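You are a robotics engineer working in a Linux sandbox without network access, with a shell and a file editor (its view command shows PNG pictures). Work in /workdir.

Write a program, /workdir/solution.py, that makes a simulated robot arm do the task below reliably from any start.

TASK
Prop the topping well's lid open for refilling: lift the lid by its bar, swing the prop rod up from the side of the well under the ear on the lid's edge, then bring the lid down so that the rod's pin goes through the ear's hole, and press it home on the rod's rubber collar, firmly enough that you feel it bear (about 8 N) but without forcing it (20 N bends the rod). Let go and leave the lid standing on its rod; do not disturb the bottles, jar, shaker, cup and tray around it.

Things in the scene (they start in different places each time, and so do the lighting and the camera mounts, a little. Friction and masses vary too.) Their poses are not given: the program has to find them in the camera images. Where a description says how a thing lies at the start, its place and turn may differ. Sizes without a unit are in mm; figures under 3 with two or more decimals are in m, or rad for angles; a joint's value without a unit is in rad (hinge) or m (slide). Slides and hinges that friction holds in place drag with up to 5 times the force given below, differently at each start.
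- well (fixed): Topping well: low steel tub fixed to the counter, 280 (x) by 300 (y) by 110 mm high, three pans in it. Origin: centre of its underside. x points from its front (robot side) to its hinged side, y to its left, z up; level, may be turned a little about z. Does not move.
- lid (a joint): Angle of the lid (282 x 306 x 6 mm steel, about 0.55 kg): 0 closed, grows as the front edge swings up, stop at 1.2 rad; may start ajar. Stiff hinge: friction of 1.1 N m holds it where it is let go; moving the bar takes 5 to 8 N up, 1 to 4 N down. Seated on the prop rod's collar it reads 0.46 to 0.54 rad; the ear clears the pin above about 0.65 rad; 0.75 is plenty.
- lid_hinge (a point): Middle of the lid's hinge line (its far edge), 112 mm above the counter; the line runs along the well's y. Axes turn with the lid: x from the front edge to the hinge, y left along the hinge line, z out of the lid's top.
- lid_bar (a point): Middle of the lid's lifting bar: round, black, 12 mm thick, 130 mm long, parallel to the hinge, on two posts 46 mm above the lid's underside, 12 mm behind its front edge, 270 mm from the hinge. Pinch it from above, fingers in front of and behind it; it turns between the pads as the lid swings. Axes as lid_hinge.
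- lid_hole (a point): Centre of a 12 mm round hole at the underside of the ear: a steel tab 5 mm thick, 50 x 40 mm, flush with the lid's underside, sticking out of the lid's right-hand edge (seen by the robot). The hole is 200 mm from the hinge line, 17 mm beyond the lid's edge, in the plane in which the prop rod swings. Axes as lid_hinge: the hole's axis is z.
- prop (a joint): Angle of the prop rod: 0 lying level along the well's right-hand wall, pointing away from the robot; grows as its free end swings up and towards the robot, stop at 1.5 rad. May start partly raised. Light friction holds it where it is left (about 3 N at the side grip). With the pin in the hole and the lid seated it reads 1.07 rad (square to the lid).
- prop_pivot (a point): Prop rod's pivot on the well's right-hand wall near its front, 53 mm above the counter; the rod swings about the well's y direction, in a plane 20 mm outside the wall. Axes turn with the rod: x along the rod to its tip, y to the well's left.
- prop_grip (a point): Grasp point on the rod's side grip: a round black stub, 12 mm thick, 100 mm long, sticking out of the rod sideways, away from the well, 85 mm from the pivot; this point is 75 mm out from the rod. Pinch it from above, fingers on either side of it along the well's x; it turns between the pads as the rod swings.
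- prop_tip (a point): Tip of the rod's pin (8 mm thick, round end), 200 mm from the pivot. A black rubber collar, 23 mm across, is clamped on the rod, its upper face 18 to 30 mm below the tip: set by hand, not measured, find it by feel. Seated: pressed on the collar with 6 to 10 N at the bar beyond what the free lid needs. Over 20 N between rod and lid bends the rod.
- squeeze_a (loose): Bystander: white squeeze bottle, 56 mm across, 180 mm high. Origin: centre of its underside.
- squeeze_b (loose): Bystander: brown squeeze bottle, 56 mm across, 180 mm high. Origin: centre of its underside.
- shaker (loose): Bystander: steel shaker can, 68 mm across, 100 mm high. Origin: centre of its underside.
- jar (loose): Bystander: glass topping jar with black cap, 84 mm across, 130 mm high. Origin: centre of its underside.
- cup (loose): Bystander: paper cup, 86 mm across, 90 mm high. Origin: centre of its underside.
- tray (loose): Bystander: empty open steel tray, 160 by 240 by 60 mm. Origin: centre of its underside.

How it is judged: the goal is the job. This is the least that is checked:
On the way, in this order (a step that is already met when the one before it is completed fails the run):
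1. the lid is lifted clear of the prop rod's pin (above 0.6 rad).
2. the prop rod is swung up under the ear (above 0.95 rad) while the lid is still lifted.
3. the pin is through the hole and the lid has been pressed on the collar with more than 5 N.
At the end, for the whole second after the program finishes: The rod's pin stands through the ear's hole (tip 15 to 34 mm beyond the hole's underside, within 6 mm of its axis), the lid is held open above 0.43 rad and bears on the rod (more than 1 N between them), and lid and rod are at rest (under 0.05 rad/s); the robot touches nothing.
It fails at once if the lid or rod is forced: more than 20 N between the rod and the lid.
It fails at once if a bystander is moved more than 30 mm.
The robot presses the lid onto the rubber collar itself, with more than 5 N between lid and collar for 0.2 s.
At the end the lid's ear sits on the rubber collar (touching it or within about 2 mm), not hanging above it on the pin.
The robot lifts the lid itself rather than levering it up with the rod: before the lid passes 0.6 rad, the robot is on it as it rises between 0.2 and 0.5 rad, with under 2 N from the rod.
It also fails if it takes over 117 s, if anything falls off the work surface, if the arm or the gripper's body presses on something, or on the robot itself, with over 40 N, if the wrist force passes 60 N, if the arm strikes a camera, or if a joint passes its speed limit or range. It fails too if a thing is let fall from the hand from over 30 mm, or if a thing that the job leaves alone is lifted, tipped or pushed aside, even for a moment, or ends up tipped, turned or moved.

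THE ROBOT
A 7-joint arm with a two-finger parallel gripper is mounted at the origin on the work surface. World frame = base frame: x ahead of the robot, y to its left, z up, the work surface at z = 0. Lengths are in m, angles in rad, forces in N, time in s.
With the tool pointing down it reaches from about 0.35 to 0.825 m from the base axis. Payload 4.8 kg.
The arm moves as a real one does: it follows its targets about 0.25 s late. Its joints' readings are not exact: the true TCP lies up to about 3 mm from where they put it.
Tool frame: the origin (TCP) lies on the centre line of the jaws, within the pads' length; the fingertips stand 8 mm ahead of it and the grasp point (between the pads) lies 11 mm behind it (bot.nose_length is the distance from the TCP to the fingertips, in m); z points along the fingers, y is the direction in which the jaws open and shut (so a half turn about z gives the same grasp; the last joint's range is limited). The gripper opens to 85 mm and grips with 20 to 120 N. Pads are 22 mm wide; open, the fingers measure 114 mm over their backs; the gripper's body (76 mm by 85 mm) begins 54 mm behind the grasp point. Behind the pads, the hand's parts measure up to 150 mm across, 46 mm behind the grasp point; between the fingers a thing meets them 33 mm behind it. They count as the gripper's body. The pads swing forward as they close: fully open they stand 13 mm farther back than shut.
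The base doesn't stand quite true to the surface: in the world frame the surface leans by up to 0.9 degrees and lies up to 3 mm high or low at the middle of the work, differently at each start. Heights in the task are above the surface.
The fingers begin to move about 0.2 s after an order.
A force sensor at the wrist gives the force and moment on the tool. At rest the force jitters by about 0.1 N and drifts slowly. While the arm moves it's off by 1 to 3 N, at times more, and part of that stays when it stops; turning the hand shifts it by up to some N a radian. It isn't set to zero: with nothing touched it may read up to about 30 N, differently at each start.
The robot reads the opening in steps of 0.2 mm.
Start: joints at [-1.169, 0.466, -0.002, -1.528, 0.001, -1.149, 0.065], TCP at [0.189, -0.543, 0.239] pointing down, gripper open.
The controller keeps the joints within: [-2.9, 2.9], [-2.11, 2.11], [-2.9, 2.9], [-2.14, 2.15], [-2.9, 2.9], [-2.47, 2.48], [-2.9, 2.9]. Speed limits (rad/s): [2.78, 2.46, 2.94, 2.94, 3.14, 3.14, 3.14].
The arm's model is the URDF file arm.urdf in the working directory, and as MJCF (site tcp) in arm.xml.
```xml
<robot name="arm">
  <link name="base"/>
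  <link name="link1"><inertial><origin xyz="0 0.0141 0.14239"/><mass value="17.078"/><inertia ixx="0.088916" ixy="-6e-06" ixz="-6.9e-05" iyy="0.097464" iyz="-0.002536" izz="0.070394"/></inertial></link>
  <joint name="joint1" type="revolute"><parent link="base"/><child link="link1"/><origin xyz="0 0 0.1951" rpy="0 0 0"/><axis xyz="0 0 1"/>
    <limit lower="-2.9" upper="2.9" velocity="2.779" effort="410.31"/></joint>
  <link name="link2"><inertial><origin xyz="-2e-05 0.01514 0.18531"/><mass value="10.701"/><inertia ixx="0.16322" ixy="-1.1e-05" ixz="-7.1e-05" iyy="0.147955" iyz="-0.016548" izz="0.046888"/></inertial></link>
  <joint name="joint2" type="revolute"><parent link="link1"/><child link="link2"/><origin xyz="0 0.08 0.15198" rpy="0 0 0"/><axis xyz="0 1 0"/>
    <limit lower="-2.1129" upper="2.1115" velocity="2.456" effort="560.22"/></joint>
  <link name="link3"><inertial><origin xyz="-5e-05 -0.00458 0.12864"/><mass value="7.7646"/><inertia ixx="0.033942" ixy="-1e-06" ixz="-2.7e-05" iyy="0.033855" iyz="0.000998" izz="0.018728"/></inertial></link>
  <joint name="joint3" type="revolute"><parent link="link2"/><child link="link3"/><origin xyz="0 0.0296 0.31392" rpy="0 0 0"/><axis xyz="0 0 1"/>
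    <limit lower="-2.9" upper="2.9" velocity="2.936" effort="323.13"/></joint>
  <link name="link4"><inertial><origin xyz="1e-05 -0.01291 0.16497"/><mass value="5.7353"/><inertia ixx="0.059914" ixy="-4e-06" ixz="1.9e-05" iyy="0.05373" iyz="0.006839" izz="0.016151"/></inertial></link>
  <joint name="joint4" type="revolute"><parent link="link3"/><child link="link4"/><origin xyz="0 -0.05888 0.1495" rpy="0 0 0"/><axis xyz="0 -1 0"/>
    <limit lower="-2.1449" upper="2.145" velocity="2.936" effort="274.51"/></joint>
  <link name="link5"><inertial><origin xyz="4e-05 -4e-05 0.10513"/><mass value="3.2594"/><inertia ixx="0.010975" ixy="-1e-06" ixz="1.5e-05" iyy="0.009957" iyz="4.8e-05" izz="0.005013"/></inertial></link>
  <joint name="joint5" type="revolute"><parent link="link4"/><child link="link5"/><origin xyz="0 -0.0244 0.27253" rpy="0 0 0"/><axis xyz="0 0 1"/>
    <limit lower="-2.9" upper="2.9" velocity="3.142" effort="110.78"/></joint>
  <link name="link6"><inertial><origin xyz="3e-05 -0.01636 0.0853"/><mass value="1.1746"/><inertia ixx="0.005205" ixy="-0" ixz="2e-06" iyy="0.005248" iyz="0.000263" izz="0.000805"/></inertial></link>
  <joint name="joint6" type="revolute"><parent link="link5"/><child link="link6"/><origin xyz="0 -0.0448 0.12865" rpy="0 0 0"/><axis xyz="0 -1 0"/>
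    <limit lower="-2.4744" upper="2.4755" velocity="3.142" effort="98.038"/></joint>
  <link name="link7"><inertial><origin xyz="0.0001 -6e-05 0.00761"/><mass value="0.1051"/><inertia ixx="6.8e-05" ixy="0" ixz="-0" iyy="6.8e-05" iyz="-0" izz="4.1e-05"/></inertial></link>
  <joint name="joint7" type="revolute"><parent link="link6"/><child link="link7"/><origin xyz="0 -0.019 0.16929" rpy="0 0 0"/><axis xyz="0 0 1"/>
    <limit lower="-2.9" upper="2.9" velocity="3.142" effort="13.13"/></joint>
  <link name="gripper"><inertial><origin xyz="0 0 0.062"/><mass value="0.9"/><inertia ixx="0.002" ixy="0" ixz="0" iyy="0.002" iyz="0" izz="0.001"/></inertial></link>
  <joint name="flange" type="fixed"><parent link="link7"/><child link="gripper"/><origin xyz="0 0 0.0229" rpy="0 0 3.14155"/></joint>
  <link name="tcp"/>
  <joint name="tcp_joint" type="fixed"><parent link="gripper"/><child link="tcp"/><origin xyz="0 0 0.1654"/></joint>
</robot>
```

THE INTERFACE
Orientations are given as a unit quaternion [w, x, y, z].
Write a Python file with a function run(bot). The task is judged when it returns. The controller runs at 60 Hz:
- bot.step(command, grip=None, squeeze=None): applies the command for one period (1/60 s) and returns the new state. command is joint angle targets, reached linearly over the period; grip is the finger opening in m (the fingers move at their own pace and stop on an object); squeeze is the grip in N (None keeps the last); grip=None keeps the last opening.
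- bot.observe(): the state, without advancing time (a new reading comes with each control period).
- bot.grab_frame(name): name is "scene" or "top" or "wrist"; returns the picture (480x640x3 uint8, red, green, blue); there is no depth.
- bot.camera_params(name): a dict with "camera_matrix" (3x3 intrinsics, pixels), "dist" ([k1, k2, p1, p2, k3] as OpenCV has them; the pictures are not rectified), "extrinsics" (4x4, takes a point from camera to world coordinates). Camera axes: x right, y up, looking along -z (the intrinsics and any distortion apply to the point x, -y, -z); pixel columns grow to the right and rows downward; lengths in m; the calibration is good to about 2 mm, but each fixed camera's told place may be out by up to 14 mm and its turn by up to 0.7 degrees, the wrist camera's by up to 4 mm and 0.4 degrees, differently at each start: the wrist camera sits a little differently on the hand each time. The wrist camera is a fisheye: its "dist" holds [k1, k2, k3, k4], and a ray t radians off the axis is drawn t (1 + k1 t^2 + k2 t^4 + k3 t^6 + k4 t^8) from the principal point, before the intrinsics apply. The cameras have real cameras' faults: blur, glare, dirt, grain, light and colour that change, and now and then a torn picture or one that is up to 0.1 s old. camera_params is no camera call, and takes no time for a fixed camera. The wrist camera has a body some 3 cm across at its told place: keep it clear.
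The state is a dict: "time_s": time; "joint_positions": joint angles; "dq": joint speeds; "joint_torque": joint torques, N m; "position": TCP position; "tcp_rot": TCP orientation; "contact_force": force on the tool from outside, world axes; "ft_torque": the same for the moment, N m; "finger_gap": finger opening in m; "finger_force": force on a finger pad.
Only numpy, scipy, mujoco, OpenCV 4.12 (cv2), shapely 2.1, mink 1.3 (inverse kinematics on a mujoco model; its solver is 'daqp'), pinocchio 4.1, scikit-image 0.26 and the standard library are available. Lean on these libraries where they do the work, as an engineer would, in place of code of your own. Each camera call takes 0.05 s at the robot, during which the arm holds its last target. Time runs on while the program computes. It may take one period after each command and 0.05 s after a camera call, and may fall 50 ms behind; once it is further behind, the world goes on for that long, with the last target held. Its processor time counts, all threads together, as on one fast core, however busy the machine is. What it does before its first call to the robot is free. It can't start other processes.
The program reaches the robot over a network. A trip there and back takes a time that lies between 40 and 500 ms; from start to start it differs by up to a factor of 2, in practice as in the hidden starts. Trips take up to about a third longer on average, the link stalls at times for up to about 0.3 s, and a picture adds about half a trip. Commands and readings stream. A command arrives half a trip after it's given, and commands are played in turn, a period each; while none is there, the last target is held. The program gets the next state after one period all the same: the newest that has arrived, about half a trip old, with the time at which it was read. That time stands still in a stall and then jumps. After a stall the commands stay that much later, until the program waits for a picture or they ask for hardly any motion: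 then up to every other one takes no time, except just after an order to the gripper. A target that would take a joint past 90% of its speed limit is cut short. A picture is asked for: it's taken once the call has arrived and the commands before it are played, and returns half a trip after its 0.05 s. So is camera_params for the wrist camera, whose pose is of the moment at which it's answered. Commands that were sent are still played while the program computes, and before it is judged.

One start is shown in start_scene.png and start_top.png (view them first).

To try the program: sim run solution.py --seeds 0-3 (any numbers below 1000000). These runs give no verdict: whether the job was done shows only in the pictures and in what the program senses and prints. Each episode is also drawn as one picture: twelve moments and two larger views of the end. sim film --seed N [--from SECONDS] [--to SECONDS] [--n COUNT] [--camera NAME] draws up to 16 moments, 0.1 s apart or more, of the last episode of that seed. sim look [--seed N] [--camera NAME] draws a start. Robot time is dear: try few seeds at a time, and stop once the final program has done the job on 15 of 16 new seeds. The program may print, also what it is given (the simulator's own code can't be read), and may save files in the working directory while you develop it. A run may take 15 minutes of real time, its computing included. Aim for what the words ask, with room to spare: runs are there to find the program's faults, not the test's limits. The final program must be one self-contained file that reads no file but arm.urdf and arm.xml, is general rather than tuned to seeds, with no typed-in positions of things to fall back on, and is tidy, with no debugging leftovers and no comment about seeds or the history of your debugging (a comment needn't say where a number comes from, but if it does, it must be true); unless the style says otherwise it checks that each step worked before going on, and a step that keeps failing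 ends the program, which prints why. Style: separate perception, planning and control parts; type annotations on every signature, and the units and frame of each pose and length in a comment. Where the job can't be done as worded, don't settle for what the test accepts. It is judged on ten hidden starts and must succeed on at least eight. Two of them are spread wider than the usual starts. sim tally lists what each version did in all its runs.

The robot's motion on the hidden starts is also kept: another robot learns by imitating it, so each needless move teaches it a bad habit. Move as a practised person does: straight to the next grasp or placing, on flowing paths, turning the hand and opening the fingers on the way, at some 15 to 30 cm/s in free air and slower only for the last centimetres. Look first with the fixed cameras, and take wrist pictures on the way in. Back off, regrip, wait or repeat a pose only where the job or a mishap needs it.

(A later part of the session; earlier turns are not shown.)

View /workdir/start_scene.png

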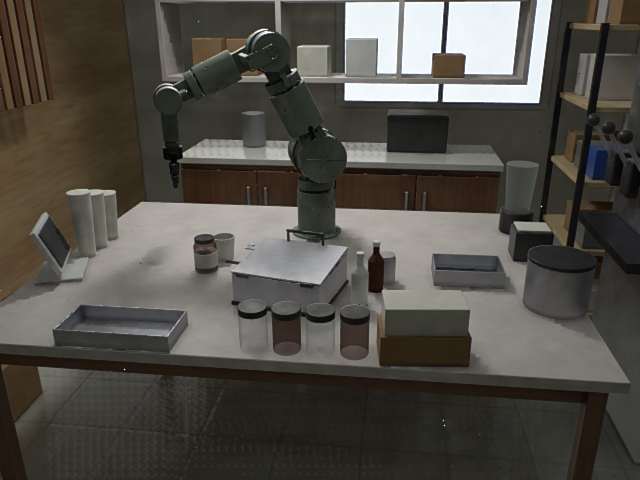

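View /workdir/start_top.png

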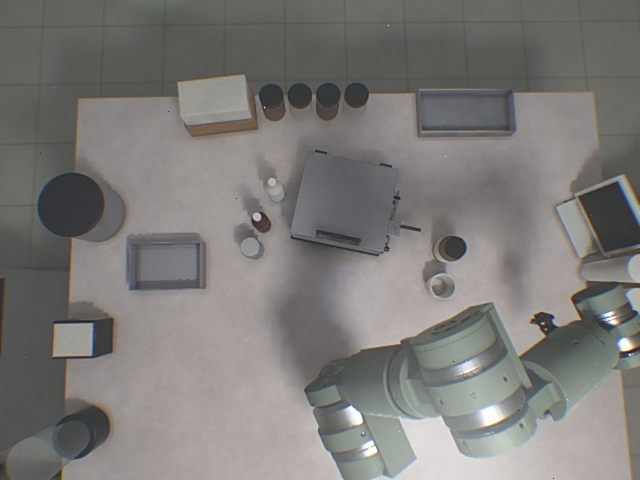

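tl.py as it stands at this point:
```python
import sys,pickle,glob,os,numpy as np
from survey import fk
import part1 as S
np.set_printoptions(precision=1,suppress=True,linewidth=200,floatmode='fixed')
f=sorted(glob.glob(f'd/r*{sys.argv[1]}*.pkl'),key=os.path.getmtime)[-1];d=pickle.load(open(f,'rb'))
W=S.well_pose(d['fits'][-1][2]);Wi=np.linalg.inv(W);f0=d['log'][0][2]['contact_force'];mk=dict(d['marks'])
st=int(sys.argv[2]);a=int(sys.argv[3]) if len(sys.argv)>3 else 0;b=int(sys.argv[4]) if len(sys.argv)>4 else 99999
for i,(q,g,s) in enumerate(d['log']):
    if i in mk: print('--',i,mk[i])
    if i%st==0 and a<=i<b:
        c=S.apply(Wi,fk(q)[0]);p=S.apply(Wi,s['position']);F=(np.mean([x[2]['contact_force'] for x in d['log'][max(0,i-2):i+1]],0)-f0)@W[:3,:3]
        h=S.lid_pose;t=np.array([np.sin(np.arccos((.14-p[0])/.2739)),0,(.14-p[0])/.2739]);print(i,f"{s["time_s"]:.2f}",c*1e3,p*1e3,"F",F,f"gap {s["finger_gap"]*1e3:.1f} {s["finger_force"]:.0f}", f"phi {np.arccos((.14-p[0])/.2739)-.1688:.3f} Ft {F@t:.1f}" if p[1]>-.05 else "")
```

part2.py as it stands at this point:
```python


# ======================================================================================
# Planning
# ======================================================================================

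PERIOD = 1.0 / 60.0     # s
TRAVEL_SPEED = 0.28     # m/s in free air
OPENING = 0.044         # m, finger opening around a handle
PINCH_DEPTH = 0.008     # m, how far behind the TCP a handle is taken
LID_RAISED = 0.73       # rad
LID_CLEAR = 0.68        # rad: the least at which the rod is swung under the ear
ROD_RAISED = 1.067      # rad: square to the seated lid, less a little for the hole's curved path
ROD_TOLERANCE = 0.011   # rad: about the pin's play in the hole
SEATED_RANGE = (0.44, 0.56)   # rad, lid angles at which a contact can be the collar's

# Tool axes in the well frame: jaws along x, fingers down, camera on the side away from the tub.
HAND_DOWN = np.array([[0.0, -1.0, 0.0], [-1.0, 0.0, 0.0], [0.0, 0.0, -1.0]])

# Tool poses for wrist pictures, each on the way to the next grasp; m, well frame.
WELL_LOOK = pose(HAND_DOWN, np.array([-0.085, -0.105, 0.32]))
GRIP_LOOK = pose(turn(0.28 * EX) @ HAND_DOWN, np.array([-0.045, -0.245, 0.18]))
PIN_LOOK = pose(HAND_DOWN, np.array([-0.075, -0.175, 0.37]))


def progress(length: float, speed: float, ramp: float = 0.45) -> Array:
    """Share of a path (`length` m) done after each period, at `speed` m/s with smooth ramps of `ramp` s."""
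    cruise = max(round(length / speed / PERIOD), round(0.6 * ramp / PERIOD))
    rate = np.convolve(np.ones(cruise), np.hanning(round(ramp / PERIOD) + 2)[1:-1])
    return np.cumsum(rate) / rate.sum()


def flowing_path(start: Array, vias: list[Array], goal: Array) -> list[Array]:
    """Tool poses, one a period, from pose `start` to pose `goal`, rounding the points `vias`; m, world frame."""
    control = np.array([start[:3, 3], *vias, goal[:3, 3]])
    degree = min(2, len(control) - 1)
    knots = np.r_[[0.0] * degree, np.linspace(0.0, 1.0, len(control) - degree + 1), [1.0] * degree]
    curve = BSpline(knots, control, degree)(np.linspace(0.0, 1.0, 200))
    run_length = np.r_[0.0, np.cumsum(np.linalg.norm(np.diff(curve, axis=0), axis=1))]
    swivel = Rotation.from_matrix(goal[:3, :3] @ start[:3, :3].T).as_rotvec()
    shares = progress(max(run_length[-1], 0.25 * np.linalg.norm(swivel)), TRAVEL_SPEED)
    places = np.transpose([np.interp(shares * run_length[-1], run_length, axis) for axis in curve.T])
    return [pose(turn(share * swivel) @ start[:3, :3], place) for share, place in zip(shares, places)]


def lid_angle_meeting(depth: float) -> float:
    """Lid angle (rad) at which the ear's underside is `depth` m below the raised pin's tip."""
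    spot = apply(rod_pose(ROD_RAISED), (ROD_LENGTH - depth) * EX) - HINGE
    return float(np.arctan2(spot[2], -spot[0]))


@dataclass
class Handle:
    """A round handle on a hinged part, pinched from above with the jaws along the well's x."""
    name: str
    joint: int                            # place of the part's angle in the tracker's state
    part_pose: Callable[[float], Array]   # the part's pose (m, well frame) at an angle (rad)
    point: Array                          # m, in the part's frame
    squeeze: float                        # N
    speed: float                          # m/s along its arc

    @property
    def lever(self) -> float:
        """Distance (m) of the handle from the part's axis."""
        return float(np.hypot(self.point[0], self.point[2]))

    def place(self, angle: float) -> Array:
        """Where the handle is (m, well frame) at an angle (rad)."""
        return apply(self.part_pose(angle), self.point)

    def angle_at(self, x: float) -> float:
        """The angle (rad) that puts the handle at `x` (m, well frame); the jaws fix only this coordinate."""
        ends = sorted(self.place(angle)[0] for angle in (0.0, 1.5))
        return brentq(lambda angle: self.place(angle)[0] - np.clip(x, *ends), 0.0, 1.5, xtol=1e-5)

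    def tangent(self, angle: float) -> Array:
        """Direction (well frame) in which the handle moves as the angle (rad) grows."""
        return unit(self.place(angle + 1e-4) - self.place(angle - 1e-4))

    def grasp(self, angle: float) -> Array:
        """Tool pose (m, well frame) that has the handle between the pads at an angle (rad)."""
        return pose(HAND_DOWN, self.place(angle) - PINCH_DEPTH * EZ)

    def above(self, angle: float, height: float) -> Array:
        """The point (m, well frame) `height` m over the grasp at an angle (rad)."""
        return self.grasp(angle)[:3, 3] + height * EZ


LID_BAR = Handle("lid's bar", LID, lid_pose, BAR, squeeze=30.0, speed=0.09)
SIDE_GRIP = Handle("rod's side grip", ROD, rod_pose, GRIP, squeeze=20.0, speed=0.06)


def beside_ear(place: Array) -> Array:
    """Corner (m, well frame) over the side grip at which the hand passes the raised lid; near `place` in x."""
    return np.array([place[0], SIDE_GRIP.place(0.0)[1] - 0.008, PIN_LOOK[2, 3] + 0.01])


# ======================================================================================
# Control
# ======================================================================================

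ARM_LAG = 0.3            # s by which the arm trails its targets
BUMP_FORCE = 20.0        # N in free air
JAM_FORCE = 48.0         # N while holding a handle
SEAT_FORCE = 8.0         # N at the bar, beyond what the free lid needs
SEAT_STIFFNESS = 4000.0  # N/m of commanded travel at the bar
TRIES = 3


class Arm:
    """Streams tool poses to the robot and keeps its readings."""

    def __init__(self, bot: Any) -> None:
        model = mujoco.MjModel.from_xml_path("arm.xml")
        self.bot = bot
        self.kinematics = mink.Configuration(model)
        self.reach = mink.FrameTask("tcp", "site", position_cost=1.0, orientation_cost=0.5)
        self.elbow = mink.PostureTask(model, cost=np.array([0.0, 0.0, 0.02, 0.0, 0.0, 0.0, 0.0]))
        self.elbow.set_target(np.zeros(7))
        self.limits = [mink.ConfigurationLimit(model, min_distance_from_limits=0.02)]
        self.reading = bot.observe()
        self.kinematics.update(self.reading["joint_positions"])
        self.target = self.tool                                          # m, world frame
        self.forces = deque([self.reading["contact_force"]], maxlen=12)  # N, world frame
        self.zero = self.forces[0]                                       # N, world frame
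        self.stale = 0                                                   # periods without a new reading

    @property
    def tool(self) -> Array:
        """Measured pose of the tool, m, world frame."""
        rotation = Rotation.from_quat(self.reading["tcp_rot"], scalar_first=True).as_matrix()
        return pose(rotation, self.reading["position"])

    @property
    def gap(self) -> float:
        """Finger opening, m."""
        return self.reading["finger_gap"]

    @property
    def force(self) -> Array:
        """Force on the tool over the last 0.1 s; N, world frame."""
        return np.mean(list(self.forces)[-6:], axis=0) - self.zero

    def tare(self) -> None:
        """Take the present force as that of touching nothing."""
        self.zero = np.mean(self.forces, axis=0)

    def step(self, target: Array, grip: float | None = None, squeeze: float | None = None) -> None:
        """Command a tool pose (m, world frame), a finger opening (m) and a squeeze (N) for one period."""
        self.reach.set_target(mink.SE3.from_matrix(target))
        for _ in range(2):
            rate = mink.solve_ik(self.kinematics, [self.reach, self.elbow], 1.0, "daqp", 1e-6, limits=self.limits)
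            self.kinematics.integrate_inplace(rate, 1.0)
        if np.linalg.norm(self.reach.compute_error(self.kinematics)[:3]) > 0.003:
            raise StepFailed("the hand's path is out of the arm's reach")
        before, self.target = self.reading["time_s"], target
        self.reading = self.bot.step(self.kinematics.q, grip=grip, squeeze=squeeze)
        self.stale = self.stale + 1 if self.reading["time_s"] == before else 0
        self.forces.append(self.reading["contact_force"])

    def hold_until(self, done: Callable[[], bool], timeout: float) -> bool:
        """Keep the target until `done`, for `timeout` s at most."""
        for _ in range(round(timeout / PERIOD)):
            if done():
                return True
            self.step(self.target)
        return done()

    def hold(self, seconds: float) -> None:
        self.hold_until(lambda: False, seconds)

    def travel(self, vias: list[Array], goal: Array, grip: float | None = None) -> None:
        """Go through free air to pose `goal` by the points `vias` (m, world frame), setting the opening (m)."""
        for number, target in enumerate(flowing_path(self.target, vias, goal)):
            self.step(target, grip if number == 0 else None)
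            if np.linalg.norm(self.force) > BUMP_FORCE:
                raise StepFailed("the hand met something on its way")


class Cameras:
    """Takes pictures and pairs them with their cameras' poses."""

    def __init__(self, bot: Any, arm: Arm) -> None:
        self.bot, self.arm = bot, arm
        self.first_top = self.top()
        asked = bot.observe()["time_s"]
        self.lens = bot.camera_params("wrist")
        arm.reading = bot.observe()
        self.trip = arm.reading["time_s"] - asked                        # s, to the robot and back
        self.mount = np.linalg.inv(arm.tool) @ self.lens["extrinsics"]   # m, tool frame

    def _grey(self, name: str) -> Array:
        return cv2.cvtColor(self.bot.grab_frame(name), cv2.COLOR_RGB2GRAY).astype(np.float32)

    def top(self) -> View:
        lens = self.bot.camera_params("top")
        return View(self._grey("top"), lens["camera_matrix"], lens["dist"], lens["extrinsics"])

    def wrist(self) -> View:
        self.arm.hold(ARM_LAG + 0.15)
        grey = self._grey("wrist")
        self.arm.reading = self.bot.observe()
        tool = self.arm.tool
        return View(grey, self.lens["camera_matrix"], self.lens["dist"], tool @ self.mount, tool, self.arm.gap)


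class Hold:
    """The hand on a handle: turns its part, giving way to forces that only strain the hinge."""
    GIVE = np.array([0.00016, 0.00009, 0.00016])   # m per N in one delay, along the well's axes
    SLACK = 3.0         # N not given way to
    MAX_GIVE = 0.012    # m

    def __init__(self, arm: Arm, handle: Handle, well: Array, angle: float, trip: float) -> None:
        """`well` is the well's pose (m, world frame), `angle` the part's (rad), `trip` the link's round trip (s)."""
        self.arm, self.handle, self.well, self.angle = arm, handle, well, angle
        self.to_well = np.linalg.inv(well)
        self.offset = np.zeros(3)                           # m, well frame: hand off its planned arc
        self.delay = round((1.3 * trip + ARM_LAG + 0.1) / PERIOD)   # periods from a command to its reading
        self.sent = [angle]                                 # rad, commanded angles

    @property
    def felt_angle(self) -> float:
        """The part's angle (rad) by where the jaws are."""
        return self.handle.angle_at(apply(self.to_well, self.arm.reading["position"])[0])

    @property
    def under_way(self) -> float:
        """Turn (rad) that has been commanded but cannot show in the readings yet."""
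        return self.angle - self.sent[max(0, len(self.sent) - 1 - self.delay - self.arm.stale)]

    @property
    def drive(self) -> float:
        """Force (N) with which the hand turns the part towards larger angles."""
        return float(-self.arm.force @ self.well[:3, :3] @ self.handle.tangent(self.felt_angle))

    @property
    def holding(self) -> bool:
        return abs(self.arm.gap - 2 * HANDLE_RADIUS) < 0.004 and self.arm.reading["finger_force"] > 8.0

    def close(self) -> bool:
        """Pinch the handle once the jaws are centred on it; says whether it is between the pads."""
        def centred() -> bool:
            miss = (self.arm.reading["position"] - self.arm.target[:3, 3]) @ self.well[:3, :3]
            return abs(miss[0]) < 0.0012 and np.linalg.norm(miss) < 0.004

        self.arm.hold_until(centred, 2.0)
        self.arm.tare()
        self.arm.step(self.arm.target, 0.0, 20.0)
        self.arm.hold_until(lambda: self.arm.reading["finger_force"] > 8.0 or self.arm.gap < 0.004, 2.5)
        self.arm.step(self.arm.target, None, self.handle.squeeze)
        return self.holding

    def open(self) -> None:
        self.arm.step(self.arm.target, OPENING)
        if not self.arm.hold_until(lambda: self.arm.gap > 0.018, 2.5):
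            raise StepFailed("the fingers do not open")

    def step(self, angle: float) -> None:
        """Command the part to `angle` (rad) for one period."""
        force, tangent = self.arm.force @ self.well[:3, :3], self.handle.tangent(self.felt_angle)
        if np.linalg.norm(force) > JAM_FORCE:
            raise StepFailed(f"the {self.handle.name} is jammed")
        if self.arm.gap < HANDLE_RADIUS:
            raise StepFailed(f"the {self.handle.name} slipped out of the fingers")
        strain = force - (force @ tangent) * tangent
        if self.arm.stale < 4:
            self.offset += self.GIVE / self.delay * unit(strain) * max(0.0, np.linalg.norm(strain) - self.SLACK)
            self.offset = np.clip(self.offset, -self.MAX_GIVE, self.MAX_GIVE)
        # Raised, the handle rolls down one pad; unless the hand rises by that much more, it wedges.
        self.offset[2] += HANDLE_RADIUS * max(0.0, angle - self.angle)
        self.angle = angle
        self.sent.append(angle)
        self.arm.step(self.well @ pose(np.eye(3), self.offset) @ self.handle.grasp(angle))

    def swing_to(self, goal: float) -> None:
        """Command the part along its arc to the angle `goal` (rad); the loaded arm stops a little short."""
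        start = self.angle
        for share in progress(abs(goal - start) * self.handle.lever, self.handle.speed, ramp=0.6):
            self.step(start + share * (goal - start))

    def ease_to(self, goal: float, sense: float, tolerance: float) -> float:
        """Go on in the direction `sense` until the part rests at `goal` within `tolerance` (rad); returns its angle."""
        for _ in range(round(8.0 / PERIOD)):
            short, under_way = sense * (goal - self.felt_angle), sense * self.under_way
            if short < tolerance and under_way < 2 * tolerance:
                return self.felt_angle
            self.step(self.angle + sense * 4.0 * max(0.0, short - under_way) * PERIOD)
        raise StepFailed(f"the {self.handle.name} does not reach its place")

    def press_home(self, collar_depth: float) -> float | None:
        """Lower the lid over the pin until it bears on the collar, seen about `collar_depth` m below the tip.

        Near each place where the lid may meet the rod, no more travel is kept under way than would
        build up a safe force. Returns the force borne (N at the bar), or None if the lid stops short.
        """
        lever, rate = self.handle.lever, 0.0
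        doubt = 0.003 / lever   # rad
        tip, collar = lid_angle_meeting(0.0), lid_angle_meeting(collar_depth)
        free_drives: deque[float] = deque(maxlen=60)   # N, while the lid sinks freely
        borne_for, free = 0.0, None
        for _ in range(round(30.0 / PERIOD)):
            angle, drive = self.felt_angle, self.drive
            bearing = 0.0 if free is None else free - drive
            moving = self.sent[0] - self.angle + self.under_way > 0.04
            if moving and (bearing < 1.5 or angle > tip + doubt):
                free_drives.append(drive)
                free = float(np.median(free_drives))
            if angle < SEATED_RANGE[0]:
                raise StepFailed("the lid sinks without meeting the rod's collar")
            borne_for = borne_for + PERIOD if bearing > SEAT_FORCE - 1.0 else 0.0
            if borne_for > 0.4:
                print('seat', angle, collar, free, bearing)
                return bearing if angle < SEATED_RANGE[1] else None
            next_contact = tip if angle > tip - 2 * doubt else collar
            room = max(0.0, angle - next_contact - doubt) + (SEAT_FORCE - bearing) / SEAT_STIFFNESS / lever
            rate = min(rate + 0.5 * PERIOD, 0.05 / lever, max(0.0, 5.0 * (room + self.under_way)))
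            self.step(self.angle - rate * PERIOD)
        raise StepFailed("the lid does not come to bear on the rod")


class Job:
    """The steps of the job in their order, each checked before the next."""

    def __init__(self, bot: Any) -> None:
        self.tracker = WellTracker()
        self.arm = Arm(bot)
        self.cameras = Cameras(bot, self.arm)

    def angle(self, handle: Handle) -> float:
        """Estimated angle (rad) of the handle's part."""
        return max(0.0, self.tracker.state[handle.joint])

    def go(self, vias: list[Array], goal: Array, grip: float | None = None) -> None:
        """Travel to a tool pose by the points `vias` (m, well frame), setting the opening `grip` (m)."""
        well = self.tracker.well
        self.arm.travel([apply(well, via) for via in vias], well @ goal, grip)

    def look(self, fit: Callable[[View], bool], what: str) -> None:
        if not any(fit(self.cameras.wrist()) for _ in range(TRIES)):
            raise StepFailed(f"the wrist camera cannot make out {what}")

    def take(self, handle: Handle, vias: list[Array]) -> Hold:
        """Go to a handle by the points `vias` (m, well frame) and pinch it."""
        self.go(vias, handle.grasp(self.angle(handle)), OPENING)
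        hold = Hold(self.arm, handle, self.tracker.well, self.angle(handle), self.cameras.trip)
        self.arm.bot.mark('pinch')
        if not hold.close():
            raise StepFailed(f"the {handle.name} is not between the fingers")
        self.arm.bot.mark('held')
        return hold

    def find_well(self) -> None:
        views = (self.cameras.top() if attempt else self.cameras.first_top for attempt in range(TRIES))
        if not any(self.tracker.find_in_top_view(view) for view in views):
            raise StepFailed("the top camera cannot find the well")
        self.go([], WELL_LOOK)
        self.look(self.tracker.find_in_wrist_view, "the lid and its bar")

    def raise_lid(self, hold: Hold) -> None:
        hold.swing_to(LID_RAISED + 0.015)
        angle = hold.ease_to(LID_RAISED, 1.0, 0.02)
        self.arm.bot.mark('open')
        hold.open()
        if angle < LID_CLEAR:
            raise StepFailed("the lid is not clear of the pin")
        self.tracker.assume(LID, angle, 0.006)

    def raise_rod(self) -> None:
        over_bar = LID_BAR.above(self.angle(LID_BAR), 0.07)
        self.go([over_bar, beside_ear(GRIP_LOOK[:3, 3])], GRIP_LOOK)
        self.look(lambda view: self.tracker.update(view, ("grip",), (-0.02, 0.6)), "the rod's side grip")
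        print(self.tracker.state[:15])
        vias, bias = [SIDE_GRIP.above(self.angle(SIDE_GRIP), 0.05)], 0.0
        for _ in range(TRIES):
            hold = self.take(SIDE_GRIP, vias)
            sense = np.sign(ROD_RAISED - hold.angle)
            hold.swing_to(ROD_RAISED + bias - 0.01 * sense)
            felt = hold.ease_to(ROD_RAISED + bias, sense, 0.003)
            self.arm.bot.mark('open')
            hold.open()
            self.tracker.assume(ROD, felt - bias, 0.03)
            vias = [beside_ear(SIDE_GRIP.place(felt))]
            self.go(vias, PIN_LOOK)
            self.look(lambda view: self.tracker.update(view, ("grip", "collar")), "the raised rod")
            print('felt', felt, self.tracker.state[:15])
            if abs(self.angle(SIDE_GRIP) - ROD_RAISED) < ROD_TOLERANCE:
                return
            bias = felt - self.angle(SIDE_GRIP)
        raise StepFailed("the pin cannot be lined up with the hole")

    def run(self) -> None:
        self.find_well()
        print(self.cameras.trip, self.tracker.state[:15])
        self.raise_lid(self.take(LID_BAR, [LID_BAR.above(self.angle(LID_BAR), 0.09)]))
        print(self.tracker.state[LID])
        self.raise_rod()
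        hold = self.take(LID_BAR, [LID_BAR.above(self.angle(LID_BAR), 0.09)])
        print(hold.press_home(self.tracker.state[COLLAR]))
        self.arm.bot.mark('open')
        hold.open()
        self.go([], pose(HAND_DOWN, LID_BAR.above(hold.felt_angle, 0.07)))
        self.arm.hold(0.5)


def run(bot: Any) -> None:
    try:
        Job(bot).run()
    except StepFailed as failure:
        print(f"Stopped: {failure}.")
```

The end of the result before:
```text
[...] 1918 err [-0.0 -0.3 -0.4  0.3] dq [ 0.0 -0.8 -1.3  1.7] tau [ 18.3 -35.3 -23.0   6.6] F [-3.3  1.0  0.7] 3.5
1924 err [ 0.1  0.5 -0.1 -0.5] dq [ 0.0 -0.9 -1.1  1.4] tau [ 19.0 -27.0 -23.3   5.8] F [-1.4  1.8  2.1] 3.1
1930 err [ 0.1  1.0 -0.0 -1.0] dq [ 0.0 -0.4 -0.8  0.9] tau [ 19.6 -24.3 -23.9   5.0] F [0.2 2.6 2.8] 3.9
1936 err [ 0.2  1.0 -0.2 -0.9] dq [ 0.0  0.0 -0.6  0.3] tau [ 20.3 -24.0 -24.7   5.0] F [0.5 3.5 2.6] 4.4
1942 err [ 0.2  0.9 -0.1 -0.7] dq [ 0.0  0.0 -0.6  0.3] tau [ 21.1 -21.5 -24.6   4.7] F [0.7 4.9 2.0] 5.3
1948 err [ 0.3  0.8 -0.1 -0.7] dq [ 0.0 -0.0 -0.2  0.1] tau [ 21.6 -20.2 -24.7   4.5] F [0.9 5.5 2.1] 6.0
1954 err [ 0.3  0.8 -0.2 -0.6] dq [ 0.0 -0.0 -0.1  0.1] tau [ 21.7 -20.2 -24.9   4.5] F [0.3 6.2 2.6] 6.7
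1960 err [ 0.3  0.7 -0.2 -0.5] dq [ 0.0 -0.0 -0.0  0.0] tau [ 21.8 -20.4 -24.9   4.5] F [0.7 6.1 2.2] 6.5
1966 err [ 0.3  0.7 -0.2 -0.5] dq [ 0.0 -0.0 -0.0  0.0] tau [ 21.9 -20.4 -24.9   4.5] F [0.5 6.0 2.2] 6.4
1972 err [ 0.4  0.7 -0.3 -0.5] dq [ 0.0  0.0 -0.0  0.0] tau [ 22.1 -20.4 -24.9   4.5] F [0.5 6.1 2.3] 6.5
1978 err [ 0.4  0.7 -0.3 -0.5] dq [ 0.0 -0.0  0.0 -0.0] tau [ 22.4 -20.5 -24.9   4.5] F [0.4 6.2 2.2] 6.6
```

```bash
cd /workdir; python - <<'E'
s=open('part2.py').read()
a=s.index("class Hold:");b=s.index("class Job:")
s=s[:a]+'''class Hold:
    """The hand on a handle, turning its part about the hinge."""
    GIVE = np.array([0.00014, 0.00009, 0.00014])   # m per N of strain in one delay, along the well's axes
    SLACK = 10.0        # N of strain that is not given way to
    MAX_GIVE = 0.012    # m

    def __init__(self, arm: Arm, handle: Handle, well: Array, angle: float, trip: float) -> None:
        """`well` is the well's pose (m, world frame), `angle` the part's (rad), `trip` the link's round trip (s)."""
        self.arm, self.handle, self.well, self.angle = arm, handle, well, angle
        self.to_well = np.linalg.inv(well)
        self.offset = np.zeros(3)   # m, well frame: the hand off its planned arc
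        self.sent = [angle]         # rad, one a period
        self.delay = round((1.3 * trip + ARM_LAG) / PERIOD)   # periods from a command to its reading

    @property
    def felt_angle(self) -> float:
        """The part's angle (rad) by where the jaws are."""
        return self.handle.angle_at(apply(self.to_well, self.arm.reading["position"])[0])

    @property
    def under_way(self) -> float:
        """Turn (rad) that has been commanded but cannot show in the readings yet."""
        return self.angle - self.sent[max(0, len(self.sent) - 1 - self.delay - self.arm.stale)]

    @property
    def force(self) -> Array:
        """Force of the handle on the hand; N, well frame."""
        return self.arm.force @ self.well[:3, :3]

    def close(self, grip: float) -> bool:
        """Close to the opening `grip` (m) once the jaws are centred; says whether they meet the handle."""
        def centred() -> bool:
            miss = (self.arm.reading["position"] - self.arm.target[:3, 3]) @ self.well[:3, :3]
            return abs(miss[0]) < 0.0012 and np.linalg.norm(miss) < 0.004

        self.arm.hold_until(centred, 2.0)
        self.arm.tare()
        self.arm.step(self.arm.target, grip, self.handle.squeeze)
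        self.arm.hold_until(lambda: self.arm.gap < 2 * HANDLE_RADIUS + 0.001, 2.5)
        self.arm.hold(0.1)
        return abs(self.arm.gap - 2 * HANDLE_RADIUS) < 0.004

    def open(self) -> None:
        self.arm.step(self.arm.target, OPENING)
        if not self.arm.hold_until(lambda: self.arm.gap > 0.018, 2.5):
            raise StepFailed("the fingers do not open")

    def _command(self, angle: float) -> None:
        """Command the part to `angle` (rad) for one period."""
        if np.linalg.norm(self.force) > JAM_FORCE:
            raise StepFailed(f"the {self.handle.name} is jammed")
        if self.arm.gap < HANDLE_RADIUS:
            raise StepFailed(f"the {self.handle.name} slipped out of the fingers")
        self.angle = angle
        self.sent.append(angle)
        self.arm.step(self.well @ pose(np.eye(3), self.offset) @ self.handle.grasp(angle))

    def _turn(self, angle: float) -> None:
        """One period of turning to `angle` (rad) in a firm pinch, giving way to what only strains the hinge."""
        force, tangent = self.force, self.handle.tangent(self.felt_angle)
        strain = force - (force @ tangent) * tangent
        if self.arm.stale < 4:
            self.offset += self.GIVE / self.delay * unit(strain) * max(0.0, np.linalg.norm(strain) - self.SLACK)
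        # A rising handle rolls down one pad; unless the hand rises by that much more, it wedges.
        self.offset[2] += HANDLE_RADIUS * max(0.0, angle - self.angle)
        self.offset = np.clip(self.offset, -self.MAX_GIVE, self.MAX_GIVE)
        self._command(angle)

    def swing_to(self, goal: float) -> None:
        """Command the part along its arc to the angle `goal` (rad), more slowly while the force is high."""
        start, clock = self.angle, 0.0
        shares = progress(abs(goal - start) * self.handle.lever, self.handle.speed, ramp=0.7)
        while clock < len(shares) - 1:
            clock += np.interp(np.linalg.norm(self.force), (32.0, 45.0), (1.0, 0.2))
            self._turn(start + np.interp(clock, np.arange(len(shares)), shares) * (goal - start))

    def ease_to(self, goal: float, tolerance: float) -> float:
        """Make up for the loaded arm's sag until the part rests within `tolerance` of `goal`; all in rad."""
        sense = np.sign(self.angle - self.sent[0])
        for _ in range(round(10.0 / PERIOD)):
            short, under_way = sense * (goal - self.felt_angle), sense * self.under_way
            if abs(under_way) < 1.5 * tolerance and short < tolerance:
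                if short > -1.5 * tolerance:
                    return self.felt_angle
                sense = -sense
            else:
                self._turn(self.angle + sense * 5.0 * max(0.0, short - under_way) * PERIOD)
        raise StepFailed(f"the {self.handle.name} does not come to its place")

    def press_home(self, collar_depth: float) -> float | None:
        """Lower the lid over the pin until it bears on the collar, seen about `collar_depth` m below the tip.

        Wherever the lid may meet the rod, no more travel is kept under way than would build up a safe
        force. Returns the force borne (N at the bar), or None if the pin's tip stops the lid.
        """
        lever, rate, borne_for = self.handle.lever, 0.0, 0.0
        tip, collar = lid_angle_meeting(0.0), lid_angle_meeting(collar_depth)   # rad
        tip_doubt, collar_doubt = 0.003 / lever, 0.005 / lever                  # rad
        angles = deque([self.felt_angle], maxlen=10)                            # rad
        free_pushes: deque[float] = deque(maxlen=50)                            # N, while the lid sinks freely
        for _ in range(round(30.0 / PERIOD)):
            angle = self.felt_angle
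            if angle < SEATED_RANGE[0]:
                raise StepFailed("the lid sinks without meeting the rod's collar")
            angles.append(angle)
            push = float(self.force @ self.handle.tangent(angle))
            sinking = angles[0] - angle > 0.0003 / lever and angle < self.sent[0] - 0.02
            if sinking and (angle > tip + tip_doubt or collar + collar_doubt < angle < tip - 2 * tip_doubt):
                free_pushes.append(push)
            bearing = push - float(np.median(free_pushes)) if free_pushes else 0.0
            borne_for = borne_for + PERIOD if bearing > SEAT_FORCE - 1.0 else 0.0
            if borne_for > 0.4 and angle < SEATED_RANGE[1]:
                print('seat', angle, collar, np.median(free_pushes), bearing)
                return bearing
            if borne_for > 1.0:
                return None
            if angle > tip - tip_doubt:
                clear, allowed = angle - tip - tip_doubt, ENTRY_FORCE
            else:
                clear, allowed = angle - collar - collar_doubt, SEAT_FORCE
            room = max(0.0, clear) + (allowed - bearing) / SEAT_STIFFNESS / lever + self.under_way
            rate = min(rate + 0.5 * PERIOD, 0.05 / lever, max(0.0, 6.0 * room))
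            # The hand sinks a little faster than the bar, so that the pads' friction drags it down.
            self.offset[2] -= 3 * HANDLE_RADIUS * rate * PERIOD
            self._command(self.angle - rate * PERIOD)
        raise StepFailed("the lid does not come to bear on the rod")


'''+s[b:]
s=s.replace("JAM_FORCE = 48.0 ","JAM_FORCE = 54.0 ").replace("SEAT_STIFFNESS =","ENTRY_FORCE = 11.0       # N at the bar, likewise, for guiding the pin into the hole\nSEAT_STIFFNESS =")
s=s.replace("squeeze=30.0","squeeze=25.0").replace("ROD_RAISED = 1.067 ","ROD_RAISED = 1.068 ")
s=s.replace("def take(self, handle: Handle, vias: list[Array]) ->","def take(self, handle: Handle, vias: list[Array], grip: float = 0.0) ->").replace("hold.close():","hold.close(grip):")
s=s.replace('''        angle = hold.ease_to(LID_RAISED, 1.0, 0.02)
        self.arm.bot.mark('open')
        hold.open()
''','''        self.arm.hold_until(lambda: hold.felt_angle > LID_RAISED - 0.025, 1.5)
        self.arm.bot.mark('open')
        angle = hold.open()
''')
s=s.replace('''    def open(self) -> None:
        self.arm.step(self.arm.target, OPENING)
        if not self.arm.hold_until(lambda: self.arm.gap > 0.018, 2.5):
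            raise StepFailed("the fingers do not open")
''','''    def open(self) -> float:
        """Let go; returns the angle (rad) at which the part is left."""
        self.arm.step(self.arm.target, OPENING)
        for _ in range(round(2.5 / PERIOD)):
            angle = self.felt_angle
            self.arm.step(self.arm.target)
            if self.arm.gap > 2 * HANDLE_RADIUS + 0.002:
                return angle
        raise StepFailed("the fingers do not open")
''')
s=s.replace("self.tracker.assume(LID, angle, 0.006)","self.tracker.assume(LID, angle - 0.005, 0.008)")
s=s.replace("felt = hold.ease_to(ROD_RAISED + bias, sense, 0.003)","hold.ease_to(ROD_RAISED + bias, 0.004)").replace('''            hold.open()
            self.tracker.assume(ROD''','''            felt = hold.open()
            self.tracker.assume(ROD''')
s=s.replace('''        hold = self.take(LID_BAR, [LID_BAR.above(self.angle(LID_BAR), 0.09)])''','''        hold = self.take(LID_BAR, [LID_BAR.above(self.angle(LID_BAR), 0.09)], 0.0114)''')
open('part2.py','w').write(s)
E
cat part1.py part2.py devwrap.py > dev.py; sim run dev.py --seeds 1;  python tl.py 344499 8 1200
```

```text
seed 1: ran (33.08 s, 0.28 s of it while the program computed)
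  peaks (forces smoothed over 0.04 s; joint_speed as a share of its limit): {'wrist_N': 34.62, 'joint_speed': 0.26}
  printed:
    0.21660000000000001 [ 0.5502  0.1949 -0.0033 -0.0073  0.0058  0.2228  0.0208  0.2254  0.0239  0.0016 -0.0005  0.0009 -0.0028 -0.0023  0.0006]
    0.7288961232657046
    [ 0.5493  0.1946 -0.0031 -0.0066  0.01    0.2233  0.7289  0.234   0.0242  0.0012 -0.0009  0.0013 -0.0029 -0.0022  0.0006]
    felt 1.0684957707443883 [ 0.549   0.1949 -0.0023 -0.0021  0.0132  0.2239  0.7314  1.0666  0.0244  0.001  -0.0006  0.0015 -0.0029 -0.0022  0.0006]
    seat 0.4976214116469886 0.49570655057641183 2.643449666061688 9.451476618098981
    9.451476618098981
    log 344499_18600
seed 1 drawn, picture: /workdir/pics/film_7_1.png
1 run
-- 272 pinch
-- 347 held
-- 529 open
-- 752 pinch
-- 828 held
-- 1034 open
1200 21.98 [ -61.6 -119.8  379.3] [ -75.7 -173.3  369.5] F [-0.2 -0.2 -0.1] gap 44.0 0 
1208 22.13 [-52.2 -83.6 381.6] [ -75.3 -171.4  370.0] F [ 0.1 -0.4 -0.4] gap 44.0 0 
1216 22.23 [-42.7 -47.7 377.6] [ -73.9 -165.4  371.6] F [ 0.4 -1.4 -0.3] gap 44.0 0 
1224 22.40 [-34.4 -15.7 361.1] [ -65.9 -136.6  379.5] F [-0.4 -0.5 -0.1] gap 44.0 0 
1232 22.55 [-30.6  -1.4 333.5] [ -55.9 -100.8  384.8] F [-0.4 -0.8  0.2] gap 44.0 0 
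1240 22.68 [-30.2  -0.0 319.8] [-47.2 -68.4 383.4] F [-0.1 -1.7  1.3] gap 44.0 0 
-- 1248 pinch
1248 22.80 [-30.2  -0.0 318.6] [-41.4 -38.8 374.6] F [-1.0  0.6  1.0] gap 44.0 0 phi 0.678 Ft -0.1
1256 22.95 [-30.2  -0.0 318.6] [-29.8 -12.9 356.8] F [1.4 0.8 1.4] gap 44.0 0 phi 0.733 Ft 1.9
1264 23.04 [-30.2  -0.0 318.6] [-29.1  -5.6 341.7] F [ 0.7  0.3 -0.3] gap 44.0 0 phi 0.737 Ft 0.4
1272 23.22 [-30.2  -0.0 318.6] [-31.2  -2.3 323.7] F [ 0.2 -0.3 -0.8] gap 44.0 0 phi 0.727 Ft -0.4
1280 23.34 [-30.2  -0.0 318.6] [-30.1  -1.5 321.7] F [-0.5 -0.2 -0.0] gap 44.0 0 phi 0.732 Ft -0.4
1288 23.47 [-30.2  -0.0 318.6] [-29.7  -0.9 321.0] F [-0.1 -0.0  0.1] gap 44.0 0 phi 0.734 Ft -0.1
1296 23.62 [-30.2  -0.0 318.6] [-30.0  -0.4 320.3] F [-0.2 -0.1  0.1] gap 44.0 0 phi 0.732 Ft -0.1
1304 23.70 [-30.2  -0.0 318.6] [-30.1  -0.2 319.8] F [-0.2 -0.0 -0.1] gap 44.0 0 phi 0.732 Ft -0.2
1312 23.85 [-30.2  -0.0 318.6] [-30.2  -0.1 318.8] F [-0.1 -0.5 -0.0] gap 23.2 0 phi 0.732 Ft -0.1
1320 23.99 [-30.2  -0.0 318.6] [-30.5   0.0 318.4] F [-15.7  -1.4  17.8] gap 11.6 11 phi 0.730 Ft -1.2
-- 1323 held
1328 24.14 [-30.9   0.0 318.0] [-30.5   0.0 318.4] F [-15.0  -1.8  18.3] gap 11.6 11 phi 0.730 Ft -0.4
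1336 24.27 [-33.3   0.0 315.8] [-30.5   0.0 318.4] F [-15.2  -1.9  18.3] gap 11.6 11 phi 0.730 Ft -0.5
1344 24.37 [-37.7   0.0 311.8] [-30.5   0.0 318.4] F [-15.0  -1.9  18.5] gap 11.6 11 phi 0.730 Ft -0.3
1352 24.52 [-42.7   0.0 307.0] [-30.8  -0.0 318.2] F [-13.3  -1.0  20.4] gap 11.6 11 phi 0.729 Ft 2.3
1360 24.67 [-47.2   0.0 302.5] [-33.2  -0.1 315.6] F [-15.6   1.0  22.2] gap 11.6 11 phi 0.717 Ft 2.0
1368 24.80 [-48.9   0.0 300.7] [-36.0  -0.1 311.2] F [-16.7   0.3  23.0] gap 11.6 12 phi 0.704 Ft 2.0
1376 24.95 [-49.1  -0.0 300.5] [-40.9  -0.1 306.3] F [-18.3   1.1  23.5] gap 11.6 12 phi 0.681 Ft 1.7
1384 25.05 [-49.3   0.0 300.3] [-44.1  -0.1 303.4] F [-15.6   0.1  19.9] gap 11.6 11 phi 0.665 Ft 1.9
1392 25.22 [-49.7   0.0 299.8] [-48.2  -0.1 299.7] F [-10.8   0.5  14.5] gap 11.6 11 phi 0.645 Ft 2.1
1400 25.35 [-50.9   0.0 298.6] [-49.7  -0.1 298.2] F [-11.7   0.7  15.2] gap 11.6 11 phi 0.637 Ft 2.1
1408 25.48 [-51.6   0.0 297.8] [-50.5  -0.1 297.3] F [-14.7   1.3  17.7] gap 11.6 11 phi 0.633 Ft 1.7
1416 25.58 [-51.7   0.0 297.8] [-51.0  -0.1 296.8] F [-15.9   1.8  18.9] gap 11.6 11 phi 0.630 Ft 1.8
1424 25.75 [-51.7  -0.0 297.8] [-52.1  -0.1 295.7] F [-16.2   1.7  19.1] gap 11.6 11 phi 0.625 Ft 1.8
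1432 25.88 [-51.8   0.0 297.6] [-52.8  -0.1 294.9] F [-15.1   1.9  18.0] gap 11.6 11 phi 0.621 Ft 1.9
1440 26.00 [-52.5   0.0 296.9] [-53.2  -0.1 294.6] F [-15.0   1.8  17.6] gap 11.6 11 phi 0.619 Ft 1.8
1448 26.09 [-53.1   0.0 296.2] [-53.3  -0.1 294.5] F [-15.1   1.6  18.1] gap 11.6 11 phi 0.619 Ft 2.1
1456 26.22 [-53.4   0.0 295.9] [-53.5  -0.1 294.3] F [-16.0   1.9  18.6] gap 11.6 11 phi 0.618 Ft 1.8
1464 26.41 [-53.5   0.0 295.7] [-54.1  -0.1 293.6] F [-16.8   2.0  19.0] gap 11.6 12 phi 0.615 Ft 1.6
1472 26.53 [-53.8   0.0 295.5] [-54.6  -0.1 293.1] F [-16.5   2.0  18.6] gap 11.6 11 phi 0.612 Ft 1.6
1480 26.68 [-54.2   0.0 295.0] [-55.0  -0.1 292.7] F [-16.1   1.9  18.5] gap 11.6 11 phi 0.610 Ft 1.9
1488 26.80 [-54.7   0.0 294.4] [-55.3  -0.2 292.4] F [-16.2   2.0  18.5] gap 11.6 11 phi 0.608 Ft 1.8
1496 26.93 [-55.0   0.0 294.1] [-55.5  -0.2 292.2] F [-16.5   1.9  18.8] gap 11.6 11 phi 0.607 Ft 1.9
1504 27.08 [-55.6   0.0 293.5] [-55.9  -0.2 291.7] F [-16.8   2.2  19.0] gap 11.6 11 phi 0.605 Ft 1.8
1512 27.17 [-57.7   0.0 291.2] [-56.1  -0.2 291.5] F [-16.6   2.0  18.7] gap 11.6 11 phi 0.604 Ft 1.8
1520 27.32 [-61.4   0.0 286.9] [-56.5  -0.2 291.1] F [-16.8   2.2  18.7] gap 11.6 12 phi 0.602 Ft 1.7
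1528 27.46 [-65.8   0.0 281.5] [-56.8  -0.2 290.8] F [-17.0   2.4  18.8] gap 11.6 12 phi 0.600 Ft 1.7
1536 27.60 [-69.3   0.0 277.1] [-57.5  -0.2 290.0] F [-18.4   2.4  20.2] gap 11.6 12 phi 0.597 Ft 1.8
1544 27.73 [-70.6   0.0 275.4] [-59.2  -0.2 288.1] F [-20.6   2.6  21.7] gap 11.6 12 phi 0.587 Ft 1.7
1552 27.86 [-70.9   0.0 275.1] [-62.2  -0.2 284.8] F [-21.9   3.2  22.3] gap 11.6 12 phi 0.572 Ft 1.7
1560 27.99 [-71.3   0.0 274.4] [-66.1  -0.2 280.3] F [-21.2   3.3  21.0] gap 11.6 12 phi 0.550 Ft 1.9
1568 28.14 [-72.0   0.0 273.6] [-70.0  -0.1 275.7] F [-17.7   0.2  17.5] gap 11.6 11 phi 0.528 Ft 2.1
1576 28.27 [-72.0   0.0 273.5] [-72.0  -0.1 273.3] F [-17.6   1.6  16.4] gap 11.6 11 phi 0.517 Ft 1.6
1584 28.42 [-72.0   0.0 273.5] [-73.1  -0.1 271.9] F [-18.3   1.8  17.0] gap 11.6 12 phi 0.510 Ft 1.8
1592 28.51 [-72.2   0.0 273.4] [-73.7  -0.2 271.2] F [-19.2   2.1  18.0] gap 11.6 12 phi 0.507 Ft 2.0
1600 28.68 [-72.5   0.0 272.9] [-74.4  -0.2 270.2] F [-19.4   2.5  17.2] gap 11.6 12 phi 0.503 Ft 1.4
1608 28.81 [-72.9   0.0 272.3] [-74.6  -0.2 269.9] F [-19.2   2.3  17.3] gap 11.6 12 phi 0.502 Ft 1.7
1616 28.93 [-73.1   0.0 272.0] [-74.8  -0.2 269.7] F [-19.6   2.4  17.6] gap 11.6 12 phi 0.501 Ft 1.7
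1624 29.07 [-73.3   0.0 271.9] [-75.0  -0.2 269.4] F [-19.8   2.5  17.6] gap 11.6 12 phi 0.499 Ft 1.6
1632 29.21 [-73.3   0.0 271.8] [-75.2  -0.1 269.1] F [-19.5   2.6  21.9] gap 11.6 12 phi 0.498 Ft 5.1
1640 29.34 [-73.3  -0.0 271.8] [-75.3  -0.1 269.0] F [-19.1   1.5  24.1] gap 11.6 12 phi 0.498 Ft 7.2
1648 29.48 [-73.3  -0.0 271.8] [-75.3  -0.1 269.0] F [-18.4   1.5  26.2] gap 11.6 12 phi 0.498 Ft 9.3
1656 29.61 [-73.3  -0.0 271.8] [-75.3  -0.1 268.9] F [-18.2   1.2  27.9] gap 11.6 12 phi 0.498 Ft 10.7
1664 29.71 [-73.3  -0.0 271.8] [-75.3  -0.1 268.9] F [-18.2   1.2  28.3] gap 11.6 12 phi 0.498 Ft 11.0
1672 29.86 [-73.3  -0.0 271.8] [-75.3  -0.1 268.9] F [-18.3   1.1  28.8] gap 11.6 12 phi 0.498 Ft 11.4
-- 1673 open
1680 29.99 [-73.3  -0.0 271.8] [-75.3  -0.1 268.9] F [-18.3   1.2  28.8] gap 11.6 12 phi 0.498 Ft 11.3
1688 30.14 [-73.3  -0.0 271.8] [-75.3  -0.1 268.9] F [-17.9   1.1  27.9] gap 11.6 12 phi 0.498 Ft 10.9
1696 30.27 [-73.3  -0.0 271.8] [-75.3  -0.1 268.9] F [-17.9   1.2  27.9] gap 11.6 12 phi 0.498 Ft 10.9
1704 30.40 [-73.3  -0.0 271.8] [-73.5   0.2 268.7] F [ 0.6  0.0 -0.2] gap 22.5 0 phi 0.508 Ft 0.2
1712 30.52 [-73.5  -0.0 277.3] [-73.4   0.3 268.8] F [ 0.1 -0.1 -0.2] gap 41.2 0 phi 0.509 Ft -0.1
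1720 30.64 [-73.9  -0.0 300.0] [-73.3   0.3 269.5] F [-0.0 -0.2  0.2] gap 44.0 0 phi 0.509 Ft 0.1
1728 30.82 [-74.5  -0.0 329.4] [-73.1   0.3 271.5] F [-0.4 -0.2 -0.0] gap 44.0 0 phi 0.511 Ft -0.3
1736 30.93 [-74.8  -0.0 342.7] [-73.0   0.4 272.6] F [ 0.3 -0.2 -0.1] gap 44.0 0 phi 0.511 Ft 0.1
1744 31.08 [-74.8  -0.0 343.9] [-79.6  -0.9 281.7] F [-0.4 -0.2 -1.6] gap 44.0 0 phi 0.472 Ft -1.5
1752 31.22 [-74.8   0.0 343.9] [-77.0  -0.3 305.6] F [-0.0  0.2 -0.0] gap 44.0 0 phi 0.487 Ft -0.0
1760 31.34 [-74.8   0.0 343.9] [-75.5   0.1 326.4] F [-0.2  0.3  0.5] gap 44.0 0 phi 0.496 Ft 0.3
1768 31.48 [-74.8   0.0 343.9] [-75.2   0.2 338.1] F [-0.4 -0.1  1.0] gap 44.0 0 phi 0.498 Ft 0.5
```

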